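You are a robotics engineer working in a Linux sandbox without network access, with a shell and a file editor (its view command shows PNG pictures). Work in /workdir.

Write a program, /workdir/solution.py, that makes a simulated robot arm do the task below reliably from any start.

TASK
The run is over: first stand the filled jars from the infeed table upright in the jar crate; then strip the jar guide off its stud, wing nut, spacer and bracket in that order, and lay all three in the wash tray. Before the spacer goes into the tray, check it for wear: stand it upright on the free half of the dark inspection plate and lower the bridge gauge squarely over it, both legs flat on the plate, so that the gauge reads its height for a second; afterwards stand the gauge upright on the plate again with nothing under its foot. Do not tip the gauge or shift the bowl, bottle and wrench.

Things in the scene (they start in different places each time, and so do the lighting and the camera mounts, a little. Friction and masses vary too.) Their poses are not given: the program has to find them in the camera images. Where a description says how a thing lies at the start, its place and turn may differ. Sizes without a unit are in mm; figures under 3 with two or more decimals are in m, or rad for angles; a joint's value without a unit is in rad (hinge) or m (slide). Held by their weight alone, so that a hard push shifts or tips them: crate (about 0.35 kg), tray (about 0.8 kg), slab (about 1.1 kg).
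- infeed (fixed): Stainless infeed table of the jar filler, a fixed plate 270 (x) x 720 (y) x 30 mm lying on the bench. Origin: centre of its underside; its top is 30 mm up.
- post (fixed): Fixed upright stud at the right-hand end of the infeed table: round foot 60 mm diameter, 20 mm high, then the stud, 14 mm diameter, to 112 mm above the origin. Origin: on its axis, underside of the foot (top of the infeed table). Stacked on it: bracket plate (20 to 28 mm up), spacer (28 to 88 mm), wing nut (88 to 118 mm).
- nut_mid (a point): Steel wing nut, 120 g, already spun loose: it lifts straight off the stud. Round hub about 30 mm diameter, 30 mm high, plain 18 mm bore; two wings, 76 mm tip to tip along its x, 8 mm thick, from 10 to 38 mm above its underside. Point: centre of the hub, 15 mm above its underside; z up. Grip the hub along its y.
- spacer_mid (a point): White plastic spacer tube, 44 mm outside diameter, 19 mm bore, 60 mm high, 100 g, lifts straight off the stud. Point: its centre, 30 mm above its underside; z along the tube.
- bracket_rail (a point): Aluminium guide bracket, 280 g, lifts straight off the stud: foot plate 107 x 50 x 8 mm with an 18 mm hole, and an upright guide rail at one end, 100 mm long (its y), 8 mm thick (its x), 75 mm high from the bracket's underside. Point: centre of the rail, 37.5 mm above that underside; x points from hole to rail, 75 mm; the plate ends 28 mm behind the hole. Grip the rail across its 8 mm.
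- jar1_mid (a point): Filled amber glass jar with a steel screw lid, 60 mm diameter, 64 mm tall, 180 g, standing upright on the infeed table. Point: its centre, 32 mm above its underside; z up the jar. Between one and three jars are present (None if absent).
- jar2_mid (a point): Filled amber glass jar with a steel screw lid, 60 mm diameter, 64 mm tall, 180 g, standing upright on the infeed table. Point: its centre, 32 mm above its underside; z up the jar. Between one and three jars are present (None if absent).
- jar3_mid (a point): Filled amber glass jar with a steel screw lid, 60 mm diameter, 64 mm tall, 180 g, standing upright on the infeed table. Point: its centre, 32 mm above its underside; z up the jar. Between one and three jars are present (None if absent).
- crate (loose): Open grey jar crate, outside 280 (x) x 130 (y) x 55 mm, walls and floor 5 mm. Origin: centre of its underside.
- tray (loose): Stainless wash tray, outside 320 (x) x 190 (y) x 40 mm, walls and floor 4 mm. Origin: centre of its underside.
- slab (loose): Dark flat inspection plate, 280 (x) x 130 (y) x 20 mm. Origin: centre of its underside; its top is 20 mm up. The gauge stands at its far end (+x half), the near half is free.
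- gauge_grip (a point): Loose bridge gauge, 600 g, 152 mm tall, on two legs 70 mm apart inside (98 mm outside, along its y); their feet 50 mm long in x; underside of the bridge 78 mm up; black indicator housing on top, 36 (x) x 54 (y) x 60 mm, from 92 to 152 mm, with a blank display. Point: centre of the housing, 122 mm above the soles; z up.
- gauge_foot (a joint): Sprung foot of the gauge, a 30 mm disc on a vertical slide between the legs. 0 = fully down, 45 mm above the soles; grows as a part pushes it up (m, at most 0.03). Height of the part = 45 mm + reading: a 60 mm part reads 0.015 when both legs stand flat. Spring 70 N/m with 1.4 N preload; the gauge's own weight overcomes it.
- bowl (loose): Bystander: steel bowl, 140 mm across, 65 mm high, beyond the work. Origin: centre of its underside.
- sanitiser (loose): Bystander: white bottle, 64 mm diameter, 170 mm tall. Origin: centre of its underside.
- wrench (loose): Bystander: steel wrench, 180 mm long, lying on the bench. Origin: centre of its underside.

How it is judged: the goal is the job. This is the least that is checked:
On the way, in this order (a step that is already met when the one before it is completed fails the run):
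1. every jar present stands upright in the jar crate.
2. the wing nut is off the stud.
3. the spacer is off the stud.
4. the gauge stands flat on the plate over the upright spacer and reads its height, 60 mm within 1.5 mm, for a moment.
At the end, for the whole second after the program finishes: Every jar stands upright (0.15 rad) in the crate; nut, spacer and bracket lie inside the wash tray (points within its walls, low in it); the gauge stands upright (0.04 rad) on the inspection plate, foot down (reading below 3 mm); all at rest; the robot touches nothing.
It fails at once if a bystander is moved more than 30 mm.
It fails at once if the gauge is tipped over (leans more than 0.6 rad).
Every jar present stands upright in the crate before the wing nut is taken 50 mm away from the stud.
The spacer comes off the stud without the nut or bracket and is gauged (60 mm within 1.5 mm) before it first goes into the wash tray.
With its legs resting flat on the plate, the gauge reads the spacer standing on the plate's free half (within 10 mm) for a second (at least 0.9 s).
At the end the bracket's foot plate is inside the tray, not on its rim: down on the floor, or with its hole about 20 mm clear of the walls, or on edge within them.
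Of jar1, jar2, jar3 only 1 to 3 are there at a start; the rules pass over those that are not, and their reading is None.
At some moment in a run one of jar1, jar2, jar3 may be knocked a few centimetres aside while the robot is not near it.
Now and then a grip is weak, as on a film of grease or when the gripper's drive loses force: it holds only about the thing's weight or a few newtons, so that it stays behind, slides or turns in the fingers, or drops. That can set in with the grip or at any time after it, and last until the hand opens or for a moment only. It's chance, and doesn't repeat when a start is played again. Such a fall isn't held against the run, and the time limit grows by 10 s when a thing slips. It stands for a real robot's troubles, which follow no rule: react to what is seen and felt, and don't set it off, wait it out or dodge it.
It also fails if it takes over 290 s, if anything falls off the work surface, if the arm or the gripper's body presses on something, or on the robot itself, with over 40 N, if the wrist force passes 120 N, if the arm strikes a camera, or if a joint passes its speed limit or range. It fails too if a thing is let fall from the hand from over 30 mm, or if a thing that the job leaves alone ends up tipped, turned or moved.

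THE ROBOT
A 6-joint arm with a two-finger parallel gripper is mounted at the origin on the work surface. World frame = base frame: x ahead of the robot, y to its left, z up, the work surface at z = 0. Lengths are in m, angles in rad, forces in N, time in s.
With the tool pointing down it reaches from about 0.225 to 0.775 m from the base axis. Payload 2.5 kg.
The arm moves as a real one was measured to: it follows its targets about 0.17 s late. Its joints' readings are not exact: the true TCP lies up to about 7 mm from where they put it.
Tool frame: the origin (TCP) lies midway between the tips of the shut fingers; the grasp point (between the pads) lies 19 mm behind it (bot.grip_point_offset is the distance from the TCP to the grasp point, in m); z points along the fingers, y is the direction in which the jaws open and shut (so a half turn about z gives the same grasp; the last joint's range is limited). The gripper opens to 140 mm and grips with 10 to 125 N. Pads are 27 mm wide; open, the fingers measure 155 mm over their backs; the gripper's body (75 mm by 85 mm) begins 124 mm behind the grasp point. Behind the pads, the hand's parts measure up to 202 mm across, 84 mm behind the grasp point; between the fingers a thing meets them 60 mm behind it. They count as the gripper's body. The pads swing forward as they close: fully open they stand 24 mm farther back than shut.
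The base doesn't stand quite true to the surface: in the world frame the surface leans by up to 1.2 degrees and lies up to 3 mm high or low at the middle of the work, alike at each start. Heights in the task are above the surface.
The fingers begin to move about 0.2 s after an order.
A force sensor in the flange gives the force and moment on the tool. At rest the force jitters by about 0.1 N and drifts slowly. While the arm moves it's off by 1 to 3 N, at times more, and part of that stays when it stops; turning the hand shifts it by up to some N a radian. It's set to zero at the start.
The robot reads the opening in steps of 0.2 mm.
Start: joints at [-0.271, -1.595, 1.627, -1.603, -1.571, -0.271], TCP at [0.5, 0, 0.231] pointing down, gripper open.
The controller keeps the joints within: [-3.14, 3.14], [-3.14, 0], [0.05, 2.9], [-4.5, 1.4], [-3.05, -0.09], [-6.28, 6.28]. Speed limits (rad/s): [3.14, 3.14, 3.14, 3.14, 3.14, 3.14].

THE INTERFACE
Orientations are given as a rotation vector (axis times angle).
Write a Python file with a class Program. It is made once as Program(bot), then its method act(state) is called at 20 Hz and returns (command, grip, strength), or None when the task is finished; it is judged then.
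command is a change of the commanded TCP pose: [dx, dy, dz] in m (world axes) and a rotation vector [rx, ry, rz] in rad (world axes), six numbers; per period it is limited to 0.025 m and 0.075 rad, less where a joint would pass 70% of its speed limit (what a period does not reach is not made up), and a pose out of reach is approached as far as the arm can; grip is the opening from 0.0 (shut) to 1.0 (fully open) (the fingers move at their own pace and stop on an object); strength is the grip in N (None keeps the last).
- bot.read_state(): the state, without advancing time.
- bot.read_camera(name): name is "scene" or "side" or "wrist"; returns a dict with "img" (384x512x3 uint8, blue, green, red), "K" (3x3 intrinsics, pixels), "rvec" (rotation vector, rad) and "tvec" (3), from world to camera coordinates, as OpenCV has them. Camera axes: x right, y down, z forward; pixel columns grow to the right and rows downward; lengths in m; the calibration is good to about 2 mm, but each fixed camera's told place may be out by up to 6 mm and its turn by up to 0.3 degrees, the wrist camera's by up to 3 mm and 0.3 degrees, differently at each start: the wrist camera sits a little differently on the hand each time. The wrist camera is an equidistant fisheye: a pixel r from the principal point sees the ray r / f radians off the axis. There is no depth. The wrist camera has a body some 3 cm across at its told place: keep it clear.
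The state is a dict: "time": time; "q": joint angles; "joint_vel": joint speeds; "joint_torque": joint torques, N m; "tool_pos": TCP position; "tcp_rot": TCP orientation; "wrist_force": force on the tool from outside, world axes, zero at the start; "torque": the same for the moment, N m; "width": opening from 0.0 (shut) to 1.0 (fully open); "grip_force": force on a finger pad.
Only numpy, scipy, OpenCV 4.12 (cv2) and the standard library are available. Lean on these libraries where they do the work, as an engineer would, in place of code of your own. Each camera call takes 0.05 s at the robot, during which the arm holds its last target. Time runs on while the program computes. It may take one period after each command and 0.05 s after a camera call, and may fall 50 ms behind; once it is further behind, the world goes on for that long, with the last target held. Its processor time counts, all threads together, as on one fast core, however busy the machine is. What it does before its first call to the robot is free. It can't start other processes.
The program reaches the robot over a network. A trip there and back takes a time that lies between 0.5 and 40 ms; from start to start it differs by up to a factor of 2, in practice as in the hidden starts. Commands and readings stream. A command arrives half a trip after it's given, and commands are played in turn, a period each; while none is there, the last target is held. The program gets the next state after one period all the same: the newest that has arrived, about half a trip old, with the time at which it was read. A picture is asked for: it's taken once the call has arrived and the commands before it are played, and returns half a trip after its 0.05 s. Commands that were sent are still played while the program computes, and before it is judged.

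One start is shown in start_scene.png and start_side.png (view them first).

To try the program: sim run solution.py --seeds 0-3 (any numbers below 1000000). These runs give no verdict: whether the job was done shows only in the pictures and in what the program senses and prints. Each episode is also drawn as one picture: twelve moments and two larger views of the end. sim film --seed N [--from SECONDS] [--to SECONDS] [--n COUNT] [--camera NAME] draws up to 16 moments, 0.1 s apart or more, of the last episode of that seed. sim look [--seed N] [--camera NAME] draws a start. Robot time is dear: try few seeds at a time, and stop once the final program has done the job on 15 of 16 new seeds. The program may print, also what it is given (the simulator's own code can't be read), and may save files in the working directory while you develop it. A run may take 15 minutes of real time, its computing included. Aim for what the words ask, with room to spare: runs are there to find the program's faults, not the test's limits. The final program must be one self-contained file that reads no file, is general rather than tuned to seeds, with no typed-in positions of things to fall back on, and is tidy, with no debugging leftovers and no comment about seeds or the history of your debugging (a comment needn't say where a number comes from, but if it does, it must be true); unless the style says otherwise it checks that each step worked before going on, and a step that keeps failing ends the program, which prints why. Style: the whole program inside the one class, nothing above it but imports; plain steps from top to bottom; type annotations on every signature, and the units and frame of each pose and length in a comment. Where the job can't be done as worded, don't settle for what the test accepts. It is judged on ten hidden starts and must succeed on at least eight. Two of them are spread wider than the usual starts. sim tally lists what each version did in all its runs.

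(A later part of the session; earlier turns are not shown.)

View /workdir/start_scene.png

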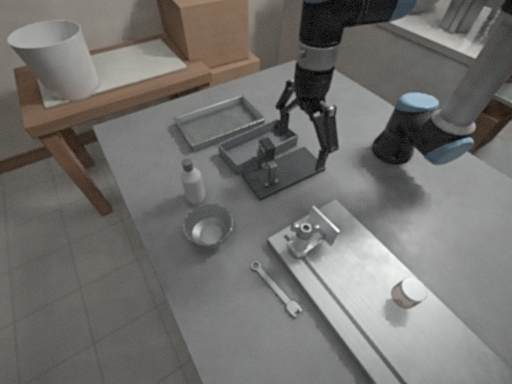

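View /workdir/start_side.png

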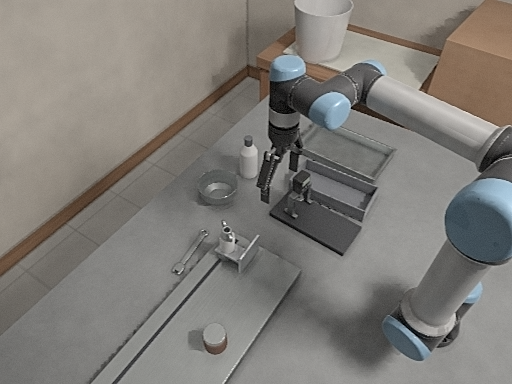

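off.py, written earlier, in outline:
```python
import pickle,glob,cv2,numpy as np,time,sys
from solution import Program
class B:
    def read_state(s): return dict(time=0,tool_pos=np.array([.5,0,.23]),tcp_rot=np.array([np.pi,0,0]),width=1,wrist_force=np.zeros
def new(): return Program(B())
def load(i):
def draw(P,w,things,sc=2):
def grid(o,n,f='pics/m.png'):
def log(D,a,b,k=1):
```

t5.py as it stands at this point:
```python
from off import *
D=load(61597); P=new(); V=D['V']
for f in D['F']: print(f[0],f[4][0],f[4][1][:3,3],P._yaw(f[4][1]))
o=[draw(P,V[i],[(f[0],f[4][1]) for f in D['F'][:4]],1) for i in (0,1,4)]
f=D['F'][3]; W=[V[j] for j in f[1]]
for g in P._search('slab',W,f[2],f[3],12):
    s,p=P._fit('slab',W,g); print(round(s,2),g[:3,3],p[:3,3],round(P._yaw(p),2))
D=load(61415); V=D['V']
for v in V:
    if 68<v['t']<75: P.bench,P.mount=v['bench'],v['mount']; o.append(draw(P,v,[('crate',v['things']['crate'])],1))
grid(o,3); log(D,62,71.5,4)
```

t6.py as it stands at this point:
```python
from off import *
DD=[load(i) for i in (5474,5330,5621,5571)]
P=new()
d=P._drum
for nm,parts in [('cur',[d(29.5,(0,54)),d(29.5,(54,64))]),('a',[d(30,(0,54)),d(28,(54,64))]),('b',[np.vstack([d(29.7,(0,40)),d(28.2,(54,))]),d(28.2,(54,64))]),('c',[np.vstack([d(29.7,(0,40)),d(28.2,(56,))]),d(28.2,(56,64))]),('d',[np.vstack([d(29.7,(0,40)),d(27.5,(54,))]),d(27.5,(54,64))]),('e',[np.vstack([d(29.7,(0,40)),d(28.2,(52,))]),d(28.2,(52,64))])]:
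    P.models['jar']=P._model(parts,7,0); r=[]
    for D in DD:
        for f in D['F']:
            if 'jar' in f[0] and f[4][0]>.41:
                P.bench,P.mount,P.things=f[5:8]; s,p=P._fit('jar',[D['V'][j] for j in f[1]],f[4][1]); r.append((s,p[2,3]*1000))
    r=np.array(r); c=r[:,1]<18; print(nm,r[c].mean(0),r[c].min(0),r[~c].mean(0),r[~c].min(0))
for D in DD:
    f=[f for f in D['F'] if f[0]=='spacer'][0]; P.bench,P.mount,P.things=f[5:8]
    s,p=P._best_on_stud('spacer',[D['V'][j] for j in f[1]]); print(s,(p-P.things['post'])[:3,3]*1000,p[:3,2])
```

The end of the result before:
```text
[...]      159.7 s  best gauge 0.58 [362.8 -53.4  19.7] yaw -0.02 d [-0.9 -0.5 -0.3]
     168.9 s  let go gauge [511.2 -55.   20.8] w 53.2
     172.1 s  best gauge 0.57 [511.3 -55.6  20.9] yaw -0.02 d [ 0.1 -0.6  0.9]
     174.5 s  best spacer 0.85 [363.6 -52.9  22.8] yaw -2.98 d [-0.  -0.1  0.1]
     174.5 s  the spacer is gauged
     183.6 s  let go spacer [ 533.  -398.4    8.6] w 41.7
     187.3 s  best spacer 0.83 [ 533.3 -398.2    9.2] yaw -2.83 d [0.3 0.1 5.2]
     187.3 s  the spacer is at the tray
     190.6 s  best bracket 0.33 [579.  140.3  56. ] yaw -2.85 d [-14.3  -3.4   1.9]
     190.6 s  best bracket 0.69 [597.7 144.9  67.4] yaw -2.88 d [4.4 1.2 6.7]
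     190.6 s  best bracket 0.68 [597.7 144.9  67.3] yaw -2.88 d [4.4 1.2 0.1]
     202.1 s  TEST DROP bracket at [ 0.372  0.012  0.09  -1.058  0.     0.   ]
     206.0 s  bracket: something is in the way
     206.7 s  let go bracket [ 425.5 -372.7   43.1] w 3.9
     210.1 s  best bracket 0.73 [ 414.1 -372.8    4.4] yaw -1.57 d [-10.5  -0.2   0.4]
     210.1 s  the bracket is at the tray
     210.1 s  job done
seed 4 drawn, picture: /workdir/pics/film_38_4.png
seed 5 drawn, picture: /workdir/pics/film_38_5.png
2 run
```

```bash
cd /workdir; cat > t5.py <<'E'
from off import *
o=[]
for i,a,b in ((183887,53,58),(183555,54,84)):
  D=load(i); P=new(); V=D['V']
  for f in D['F']:
    if f[0]=='jar1' and len(f[1])==2 and a<V[f[1][1]]['t']<b:
        P.bench,P.mount,P.things=f[5:8]
        if len(o)<8: o+=[crop(P,V[j],'jar',f[4][1],4,384) for j in f[1]]
D=load(669716); V=D['V']
for v in V:
    if 185<v['t']<202: P.bench,P.mount=v['bench'],v['mount']; o.append(draw(P,v,[('tray',v['things']['tray'])],1)[:,64:448])
grid(o,4)
log(D,179.4,185,3)
E
OMP_NUM_THREADS=1 python3 t5.py
```

View /workdir/pics/m.png

```text
179.50 [406.   52.5 117.6] [ 0.7  4.3 -2.9] [ 0.18  0.01 -0.04] w6.5 g63.7 bracket ['_carry', '_move']
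179.65 [385.2  30.8 110.4] [ 0.6  4.1 -3.3] [ 0.15  0.01 -0.04] w6.5 g63.7 bracket ['_carry', '_move']
179.80 [364.9   6.3 109.1] [ 0.6  3.7 -0.2] [ 0.16 -0.04 -0.03] w11.8 g0.0 bracket ['_carry', '_move']
179.95 [347.5 -20.4 109. ] [ 1.2  4.1 -1. ] [ 0.21 -0.14 -0.03] w12.5 g0.3 bracket ['_carry', '_move']
180.10 [335.2 -49.9 109.2] [-0.2  2.2  5.4] [ 0.22 -0.87  0.2 ] w5.8 g50.4 bracket ['_carry', '_move']
180.25 [330.  -80.8 109.4] [ 1.5  5.2 -1.4] [ 0.43 -0.52 -0.07] w5.0 g58.4 bracket ['_carry', '_move']
180.40 [ 331.  -112.5  109.6] [-1.4  5.4  0.7] [ 1.41  0.47 -0.08] w5.0 g58.5 bracket ['_carry', '_move']
180.55 [ 336.2 -144.   109.7] [-1.7  7.4 -0.1] [ 1.66  0.59 -0.02] w5.0 g58.5 bracket ['_carry', '_move']
180.70 [ 343.8 -175.5  109.9] [-1.4  7.   0. ] [ 1.5   0.61 -0.03] w5.0 g58.5 bracket ['_carry', '_move']
180.85 [ 352.5 -206.8  109.9] [-2.1  5.9  0.4] [ 1.4   0.73 -0.02] w5.0 g58.6 bracket ['_carry', '_move']
181.00 [ 360.8 -236.2  105. ] [-3.2  7.3  1.6] [ 1.69  0.97 -0.02] w5.0 g58.7 bracket ['_carry', '_move']
181.15 [ 368.1 -262.8   92.7] [-3.3  7.   0.5] [ 1.71  1.29 -0.  ] w5.0 g58.7 bracket ['_carry', '_move']
181.30 [ 375.1 -288.8   85.4] [-3.2  7.  -2.1] [ 1.45  1.08 -0.  ] w5.0 g58.4 bracket ['_carry', '_move']
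181.45 [ 382.3 -315.9   91.4] [-3.7  5.7 -3.1] [1.5  0.92 0.03] w5.0 g58.4 bracket ['_carry', '_move']
181.60 [ 389.5 -344.7   99.7] [-2.7  5.8 -1.7] [1.45 0.97 0.15] w5.0 g58.4 bracket ['_carry', '_move']
181.75 [ 396.1 -375.3  102.3] [-5.7  7.4 -3.9] [1.61 1.86 0.64] w5.0 g58.6 bracket ['_carry', '_move']
181.90 [ 402.9 -407.1  103.1] [-4.1  6.2 -3.8] [1.4  1.57 0.57] w5.0 g58.6 bracket ['_carry', '_move']
182.05 [ 409.1 -439.   103.9] [-3.6  4.  -4.3] [1.07 1.27 0.44] w5.0 g58.5 bracket ['_carry', '_move']
182.20 [ 414.4 -469.7  108.7] [-3.   5.5 -4.5] [1.24 1.18 0.43] w5.0 g58.6 bracket ['_carry', '_move']
182.35 [ 419.1 -498.7  118.7] [-1.8  4.4 -3.3] [1.31 0.82 0.33] w5.0 g58.7 bracket ['_carry', '_move']
182.50 [ 422.3 -519.   126.2] [-0.4  3.3 -2.4] [ 0.84 -0.02  0.03] w5.0 g58.5 bracket ['_carry', '_move']
182.65 [ 423.2 -526.2  128.5] [-0.6  4.6 -3.1] [1.12 0.02 0.04] w5.0 g58.5 bracket ['_carry', '_move']
182.80 [ 423.5 -527.4  128.9] [-0.3  4.5 -3.1] [1.23 0.01 0.04] w5.0 g58.5 bracket ['_carry', '_move']
182.95 [ 423.5 -527.6  129. ] [-0.3  4.6 -3. ] [ 1.23 -0.03  0.05] w5.0 g58.5 bracket ['_carry', '_move']
183.10 [ 423.5 -527.7  129. ] [-0.5  4.7 -3.3] [ 1.23 -0.03  0.05] w5.0 g58.5 bracket ['_set_down', '_move']
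183.25 [ 423.7 -527.8  128. ] [-0.1  5.2 -1.2] [ 1.35 -0.23  0.07] w5.0 g58.7 bracket ['_set_down', '_move']
183.40 [ 423.7 -528.   122. ] [-3.2  2.6  6.2] [0.85 0.84 0.1 ] w5.0 g59.6 bracket ['_set_down', '_move']
183.55 [ 422.9 -529.5  115.6] [-6.9 -0.9 16.5] [0.68 1.62 0.13] w5.0 g75.9 bracket ['_halt', '_move']
183.70 [ 423.7 -528.3  121.4] [1.5 4.9 2.5] [ 1.69 -0.8   0.02] w5.0 g59.5 bracket ['_halt', '_move']
183.85 [ 423.4 -528.3  122.9] [ 0.6  3.5 -1.4] [ 0.99 -0.39  0.02] w5.0 g58.7 bracket ['_halt', '_move']
184.00 [ 423.4 -528.3  123.1] [ 1.   3.1 -1.9] [ 0.86 -0.38  0.02] w5.0 g58.7 bracket ['_halt', '_move']
184.15 [ 423.3 -528.3  123.1] [ 0.6  3.2 -2. ] [ 0.86 -0.38  0.03] w5.0 g58.7 bracket ['_recover', '_wait']
184.30 [ 423.3 -528.3  123.1] [ 0.5  3.4 -1.9] [ 0.86 -0.38  0.03] w5.0 g58.7 bracket ['_recover', '_wait']
184.45 [ 423.4 -528.3  123.1] [ 0.7  3.5 -1.9] [ 0.87 -0.37  0.02] w5.0 g58.7 bracket ['_recover', '_feel_down']
184.60 [ 423.3 -528.6  121.9] [-1.7  2.5  4.9] [0.9  0.29 0.14] w5.0 g59.4 bracket ['_halt', '_move']
184.75 [ 423.4 -528.4  122.1] [-0.6  3.   2.2] [ 0.94 -0.05  0.08] w5.0 g59.1 bracket ['_halt', '_move']
184.90 [ 423.4 -528.2  122.5] [-0.1  2.8  0.8] [ 0.75 -0.2   0.04] w5.0 g59.0 None ['_let_go', '_wait']
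```

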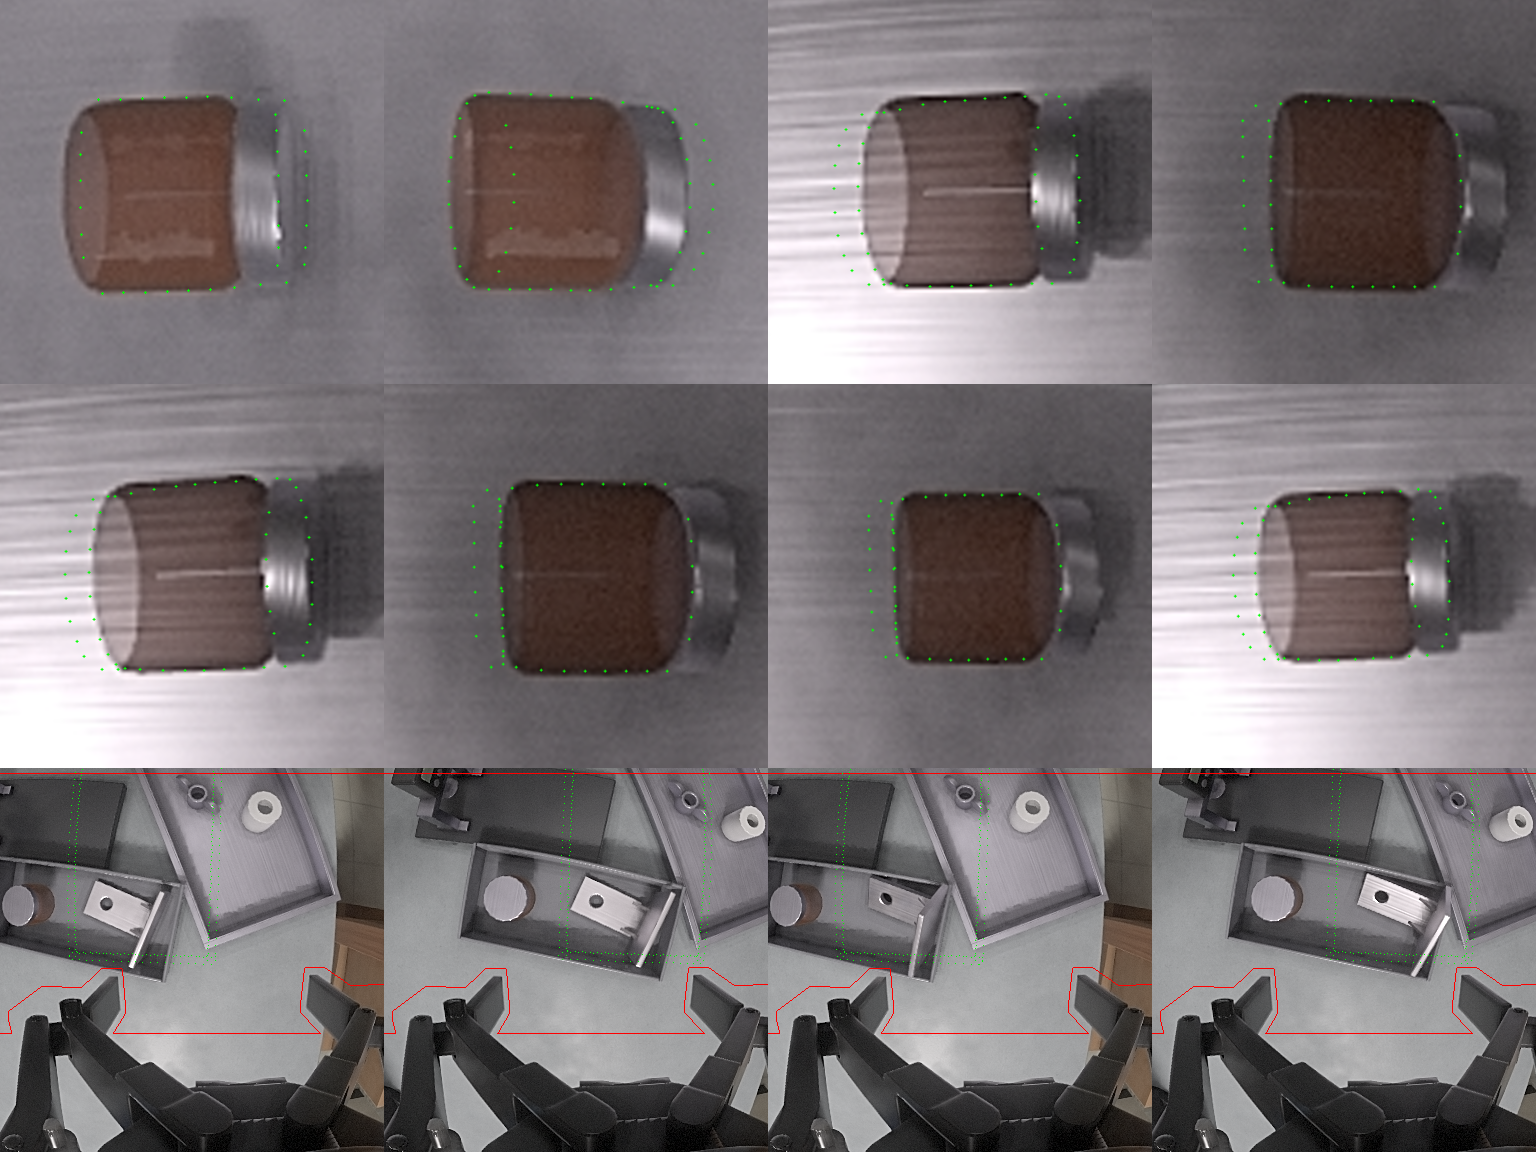

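```bash
cd /workdir; cat > t8.py <<'E'
from off import *
for f in sorted(glob.glob('d/r_2*.pkl')):
    L=pickle.load(open(f,'rb'))['L']; out=[]; cur=None
    for st,s,h,o,g,stack in L:
        key=(h,stack[-3]) if h and len(stack)>2 and stack[-2]=='_move' and stack[-3] in('_carry','_shift_gauge') else None
        if key!=cur:
            if cur: out.append('%s %.2f/%.1f/%.1f'%(cur[0][:3],m,mf,mw))
            cur=key; t0=st['torque']; f0=st['wrist_force']; w0=st['width']; m=mf=mw=0
        if key: m=max(m,np.linalg.norm(st['torque']-t0)); mf=max(mf,np.linalg.norm(st['wrist_force']-f0)); mw=max(mw,abs(st['width']-w0)*140)
    print(f[-10:-4],' | '.join(out))
log(load(669716),92.3,94.7,3); print(); log(load(183887),87.8,94.3,6)
E
python3 t8.py; cat > t6.py <<'E'
from off import *
DD=[load(i) for i in (183887,183555,61415,61506)]
P=new()
d=P._drum
for nm,parts in [('e',[np.vstack([d(29.7,(0,40)),d(28.2,(52,))]),d(28.2,(52,64))]),('f',[np.vstack([d(29.7,(0,46)),d(28,(52,))]),d(28,(52,64))]),('g',[np.vstack([d(29.5,(0,44)),d(28,(51,))]),d(28,(51,64))])]:
    P.models['jar']=P._model(parts,7,0); r=[]; print(nm)
    for D in DD:
        for f in D['F']:
            if 'jar' in f[0] and f[4][0]>.41:
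                P.bench,P.mount,P.things=f[5:8]; W=[D['V'][j] for j in f[1]]
                if f[4][1][2,2]<.9:
                    s,p=P._best(f[0],W,f[2],f[3]); print('  ',len(W),round(s,2),p[:3,3],p[:3,2],round(P._fit('jar',W,p@P._pose((0,0,.052),(np.pi,0,0)),True)[0],2))
                else:
                    s,p=P._fit('jar',W,f[4][1]); r.append((s,p[2,3]*1000))
    r=np.array(r); c=r[:,1]<18; print(nm,r[c].mean(0),r[c].min(0),r[~c].mean(0),r[~c].min(0))
E
OMP_NUM_THREADS=1 python3 t6.py
```

```text
061415 jar 0.21/1.8/0.0 | jar 0.21/2.2/0.0 | jar 1.98/9.7/1.5 | nut 0.16/2.1/0.0 | spa 0.50/2.6/0.0 | gau 0.16/1.5/0.0 | gau 0.29/3.6/0.0 | spa 0.17/1.8/0.0 | bra 0.25/3.1/0.0
061476 jar 0.19/2.6/0.0 | jar 0.19/2.1/0.0 | jar 0.19/2.3/0.0 | nut 0.19/1.9/1.4 | spa 0.17/2.0/0.0 | gau 0.15/2.4/0.0 | gau 0.31/3.7/0.0 | spa 0.17/1.7/0.0 | bra 0.25/3.0/0.0
061506 jar 0.18/1.8/0.0 | jar 0.20/2.2/0.0 | jar 0.22/1.9/0.0 | nut 0.42/3.0/0.0 | spa 0.18/1.8/0.0 | gau 0.16/1.4/0.0 | gau 0.27/3.1/0.0 | spa 0.17/1.6/0.0 | bra 0.29/3.1/0.0
061597 
790511 jar 0.18/1.6/0.0 | nut 0.38/3.1/6.0
790528 jar 0.21/3.2/26.7
911847 jar 0.16/2.9/0.0 | nut 0.17/2.2/0.0 | spa 0.93/4.4/6.0
912062 jar 0.18/2.0/0.0 | nut 0.45/3.8/0.0 | spa 1.19/3.4/13.0
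183555 jar 2.97/8.2/0.0 | jar 0.05/1.0/0.0 | jar 0.06/1.2/0.0 | jar 3.28/4.4/1.2 | nut 0.19/2.0/0.0 | spa 0.98/3.6/0.0 | spa 0.23/2.6/0.0 | spa 3.64/7.2/0.0 | gau 0.14/1.3/0.0 | gau 0.29/2.9/0.0 | spa 0.17/2.3/0.0 | bra 0.23/3.8/0.0
183887 jar 2.58/5.1/0.0 | jar 3.71/4.2/0.0 | nut 0.81/3.9/0.0 | nut 0.17/2.0/0.0 | spa 0.24/2.7/14.2 | spa 0.15/1.6/0.0 | gau 0.17/1.6/0.0 | gau 0.31/2.6/0.0 | spa 0.15/2.1/0.0 | bra 0.36/4.5/0.0
669716 jar 0.19/2.2/0.0 | nut 0.42/2.8/6.0 | nut 0.18/2.3/0.0 | spa 0.16/1.8/0.0 | gau 0.14/7.0/6.0 | gau 0.17/1.4/0.0 | gau 0.32/3.0/0.0 | spa 0.16/1.9/0.0 | bra 3.53/9.2/6.0 | bra 0.14/1.6/0.0
669784 jar 0.18/2.5/0.0 | nut 0.14/2.5/6.0 | nut 0.18/1.8/0.0 | spa 1.01/3.8/0.0 | gau 0.17/7.6/6.0 | gau 0.16/1.2/0.0 | gau 0.26/2.5/0.0 | gau 0.15/1.4/0.0 | gau 0.28/3.2/0.0 | spa 0.17/1.5/0.0 | bra 2.75/9.2/6.0
92.34 [592.9 150.3  87.9] [0.1 0.  0.1] [0.02 0.   0.  ] w66.0 g0.0 None ['_pick', '_move']
92.49 [592.9 150.3  85.7] [0.1 0.1 0.4] [0.02 0.   0.  ] w66.0 g0.0 None ['_pick', '_move']
92.64 [592.9 150.2  85.3] [0.  0.2 0.6] [0.03 0.01 0.  ] w66.0 g0.0 None ['_pick', '_give_way']
92.79 [592.9 150.2  85.2] [0.1 0.  0.5] [ 0.02  0.   -0.  ] w58.1 g0.0 None ['_pick', '_give_way']
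92.94 [593.  150.1  85.2] [-0.1 -1.2  0.8] [-0.38 -0.01  0.01] w43.4 g16.9 None ['_pick', '_give_way']
93.09 [593.  150.1  85.2] [ 0.2 -0.9  0.9] [-0.21 -0.01  0.  ] w42.2 g14.3 None ['_pick', '_give_way']
93.24 [592.9 150.1  85.2] [-0.1 -0.4  0.4] [-0.22 -0.01  0.  ] w42.4 g2.9 None ['_pick', '_give_way']
93.39 [592.9 150.2  85.2] [-0.1 -0.8  0.3] [-0.22  0.01  0.  ] w42.4 g2.9 spacer ['_level_on_stud', '_give_way']
93.54 [592.9 150.1  85.2] [ 0.1 -0.8  0.2] [-0.21 -0.02  0.01] w42.4 g2.9 spacer ['_pick', '_give_way']
93.69 [592.8 150.2  88.5] [ 0.2 -0.8 -0.6] [-0.19  0.01  0.  ] w42.4 g2.7 spacer ['_pick', '_give_way']
93.84 [592.9 150.3  96.4] [ 0.4  0.2 -0.5] [-0.13 -0.02  0.  ] w42.4 g2.2 spacer ['_pick', '_give_way']
93.99 [593.  150.3 105.2] [ 0.6 -0.8 -0.7] [-0.14 -0.01  0.01] w42.4 g2.9 spacer ['_pick', '_give_way']
94.14 [592.9 150.4 114.1] [ 0.2 -0.3  0. ] [-0.17 -0.   -0.  ] w42.4 g2.9 spacer ['_pick', '_give_way']
94.29 [593.  150.5 123. ] [-0.2  0.  -0.6] [-0.15 -0.02  0.  ] w42.2 g2.9 spacer ['_pick', '_give_way']
94.44 [593.  150.6 132. ] [ 0.6 -0.6 -0.7] [-0.14 -0.    0.  ] w41.9 g2.6 spacer ['_pick', '_give_way']
94.59 [592.6 148.6 138.4] [ 23.3 -12.6 -61.3] [-3.99 -8.17  0.17] w10.6 g33.6 None ['_let_go', '_wait']

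87.87 [ 577.8 -186.2  161.3] [ 4.5 -1.5 -1.9] [-0.04 -0.12  0.04] w28.2 g19.7 nut ['_carry', '_move']
88.17 [ 575.9 -238.9  192.2] [ 3.2 -0.7  0.1] [-0.01 -0.1   0.03] w28.2 g19.7 nut ['_carry', '_move']
88.47 [ 573.7 -292.8  171.7] [ 3.2 -1.1 -1.1] [-0.03 -0.1   0.04] w28.2 g19.7 nut ['_recover', '_wait']
88.77 [ 572.2 -317.7  148.6] [ 3.6 -1.2 -1.5] [-0.06 -0.1   0.03] w28.2 g19.7 nut ['_recover', '_feel_down']
89.07 [ 572.3 -318.8  143.8] [ 3.4 -1.3 -0.9] [-0.05 -0.1   0.03] w28.2 g19.7 nut ['_recover', '_feel_down']
89.37 [ 572.3 -318.9  135.6] [ 3.1 -1.4 -1.1] [-0.03 -0.1   0.04] w28.2 g19.7 nut ['_recover', '_feel_down']
89.67 [ 572.3 -319.   127.2] [ 3.6 -1.3 -1.4] [-0.04 -0.1   0.03] w28.2 g19.7 nut ['_recover', '_feel_down']
89.97 [ 572.3 -319.   118.8] [ 3.4 -1.1 -0.6] [-0.02 -0.11  0.04] w28.2 g19.7 nut ['_recover', '_feel_down']
90.27 [ 572.3 -319.1  110.4] [ 3.9 -1.1 -1.2] [-0.03 -0.12  0.04] w28.2 g19.7 nut ['_recover', '_feel_down']
90.57 [ 572.3 -319.2  102. ] [ 3.6 -1.2 -1. ] [-0.03 -0.11  0.03] w28.2 g19.7 nut ['_recover', '_feel_down']
90.87 [ 572.3 -319.2   93.6] [ 3.6 -1.2 -0.5] [-0.03 -0.11  0.04] w28.2 g19.7 nut ['_recover', '_feel_down']
91.17 [ 572.3 -319.3   85.2] [ 3.1 -0.9 -0.6] [-0.02 -0.1   0.02] w28.2 g19.7 nut ['_recover', '_feel_down']
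91.47 [ 572.3 -319.4   76.8] [ 3.7 -1.2 -0.8] [-0.04 -0.11  0.04] w28.2 g19.7 nut ['_recover', '_feel_down']
91.77 [ 572.3 -319.5   68.4] [ 3.5 -1.  -0.9] [-0.03 -0.12  0.04] w28.2 g19.7 nut ['_recover', '_feel_down']
92.07 [ 572.2 -319.5   60. ] [ 4.  -1.  -1.2] [-0.03 -0.11  0.04] w28.2 g19.7 nut ['_recover', '_feel_down']
92.37 [ 572.3 -319.6   51.6] [ 3.2 -1.1 -0.9] [-0.04 -0.1   0.03] w28.2 g19.7 nut ['_recover', '_feel_down']
92.67 [ 572.2 -319.7   43.2] [ 3.5 -1.1 -0.9] [-0.05 -0.11  0.03] w28.2 g19.7 nut ['_recover', '_feel_down']
92.97 [ 572.2 -319.7   34.8] [ 3.5 -1.1 -0.6] [-0.04 -0.1   0.02] w28.2 g19.7 nut ['_recover', '_feel_down']
93.27 [ 572.2 -319.8   26.4] [ 3.6 -1.  -0.8] [-0.03 -0.11  0.04] w28.2 g19.7 nut ['_recover', '_feel_down']
93.57 [ 572.2 -319.9   18. ] [ 3.6 -0.7 -1. ] [-0.02 -0.11  0.04] w28.2 g19.7 nut ['_recover', '_feel_down']
93.87 [ 572.3 -320.    10.3] [ 2.4 -0.5  2. ] [0.04 0.1  0.03] w28.2 g21.0 nut ['_halt', '_move']
94.17 [ 572.2 -319.9   11. ] [ 3.8 -1.  -0.6] [-0.03 -0.1   0.04] w28.2 g21.0 None ['_let_go', '_wait']
e
   4 0.61 [0.519 0.448 0.057] [-0.002 -0.999  0.053] 0.5
   2 0.68 [0.52  0.448 0.062] [ 0.009 -0.999  0.033] 0.45
   4 0.61 [0.522 0.461 0.057] [-0.003 -0.999  0.038] 0.52
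   2 0.4 [0.521 0.396 0.063] [-0.006  1.     0.022] 0.36
   2 0.41 [0.519 0.414 0.062] [-0.028  0.988 -0.153] 0.53
   2 0.59 [0.518 0.466 0.057] [ 0.031 -0.998  0.059] 0.42
   2 0.44 [0.519 0.402 0.063] [-0.006  1.     0.015] 0.38
e [0.679 8.413] [0.575 6.142] [ 0.73  30.643] [ 0.582 25.042]
f
   4 0.6 [0.519 0.448 0.056] [ 0.002 -0.998  0.057] 0.48
   2 0.66 [0.52  0.448 0.062] [ 0.01  -1.     0.028] 0.46
   4 0.6 [0.522 0.461 0.057] [ 0.001 -0.999  0.04 ] 0.54
   2 0.53 [0.521 0.46  0.061] [ 0.006 -0.999  0.045] 0.37
   2 0.54 [0.518 0.466 0.059] [ 0.023 -0.999  0.047] 0.39
   2 0.56 [0.518 0.466 0.058] [ 0.029 -0.998  0.055] 0.44
   2 0.48 [0.518 0.466 0.061] [ 0.023 -0.999  0.025] 0.4
f [0.706 8.591] [0.596 6.42 ] [ 0.724 30.495] [ 0.599 24.909]
g
   4 0.62 [0.519 0.448 0.057] [ 0.004 -0.999  0.032] 0.49
   2 0.7 [0.52  0.448 0.063] [ 0.01  -1.     0.016] 0.51
   4 0.65 [0.522 0.46  0.057] [-0.001 -1.     0.027] 0.54
   2 0.57 [0.521 0.46  0.062] [ 0.006 -1.     0.03 ] 0.4
   2 0.45 [0.518 0.469 0.067] [ 0.027 -0.992 -0.121] 0.43
   2 0.63 [0.518 0.466 0.06 ] [ 0.029 -0.999  0.035] 0.4
   2 0.56 [0.519 0.466 0.062] [ 0.014 -1.     0.016] 0.39
g [0.695 8.683] [0.596 6.598] [ 0.736 30.418] [ 0.589 25.216]
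```

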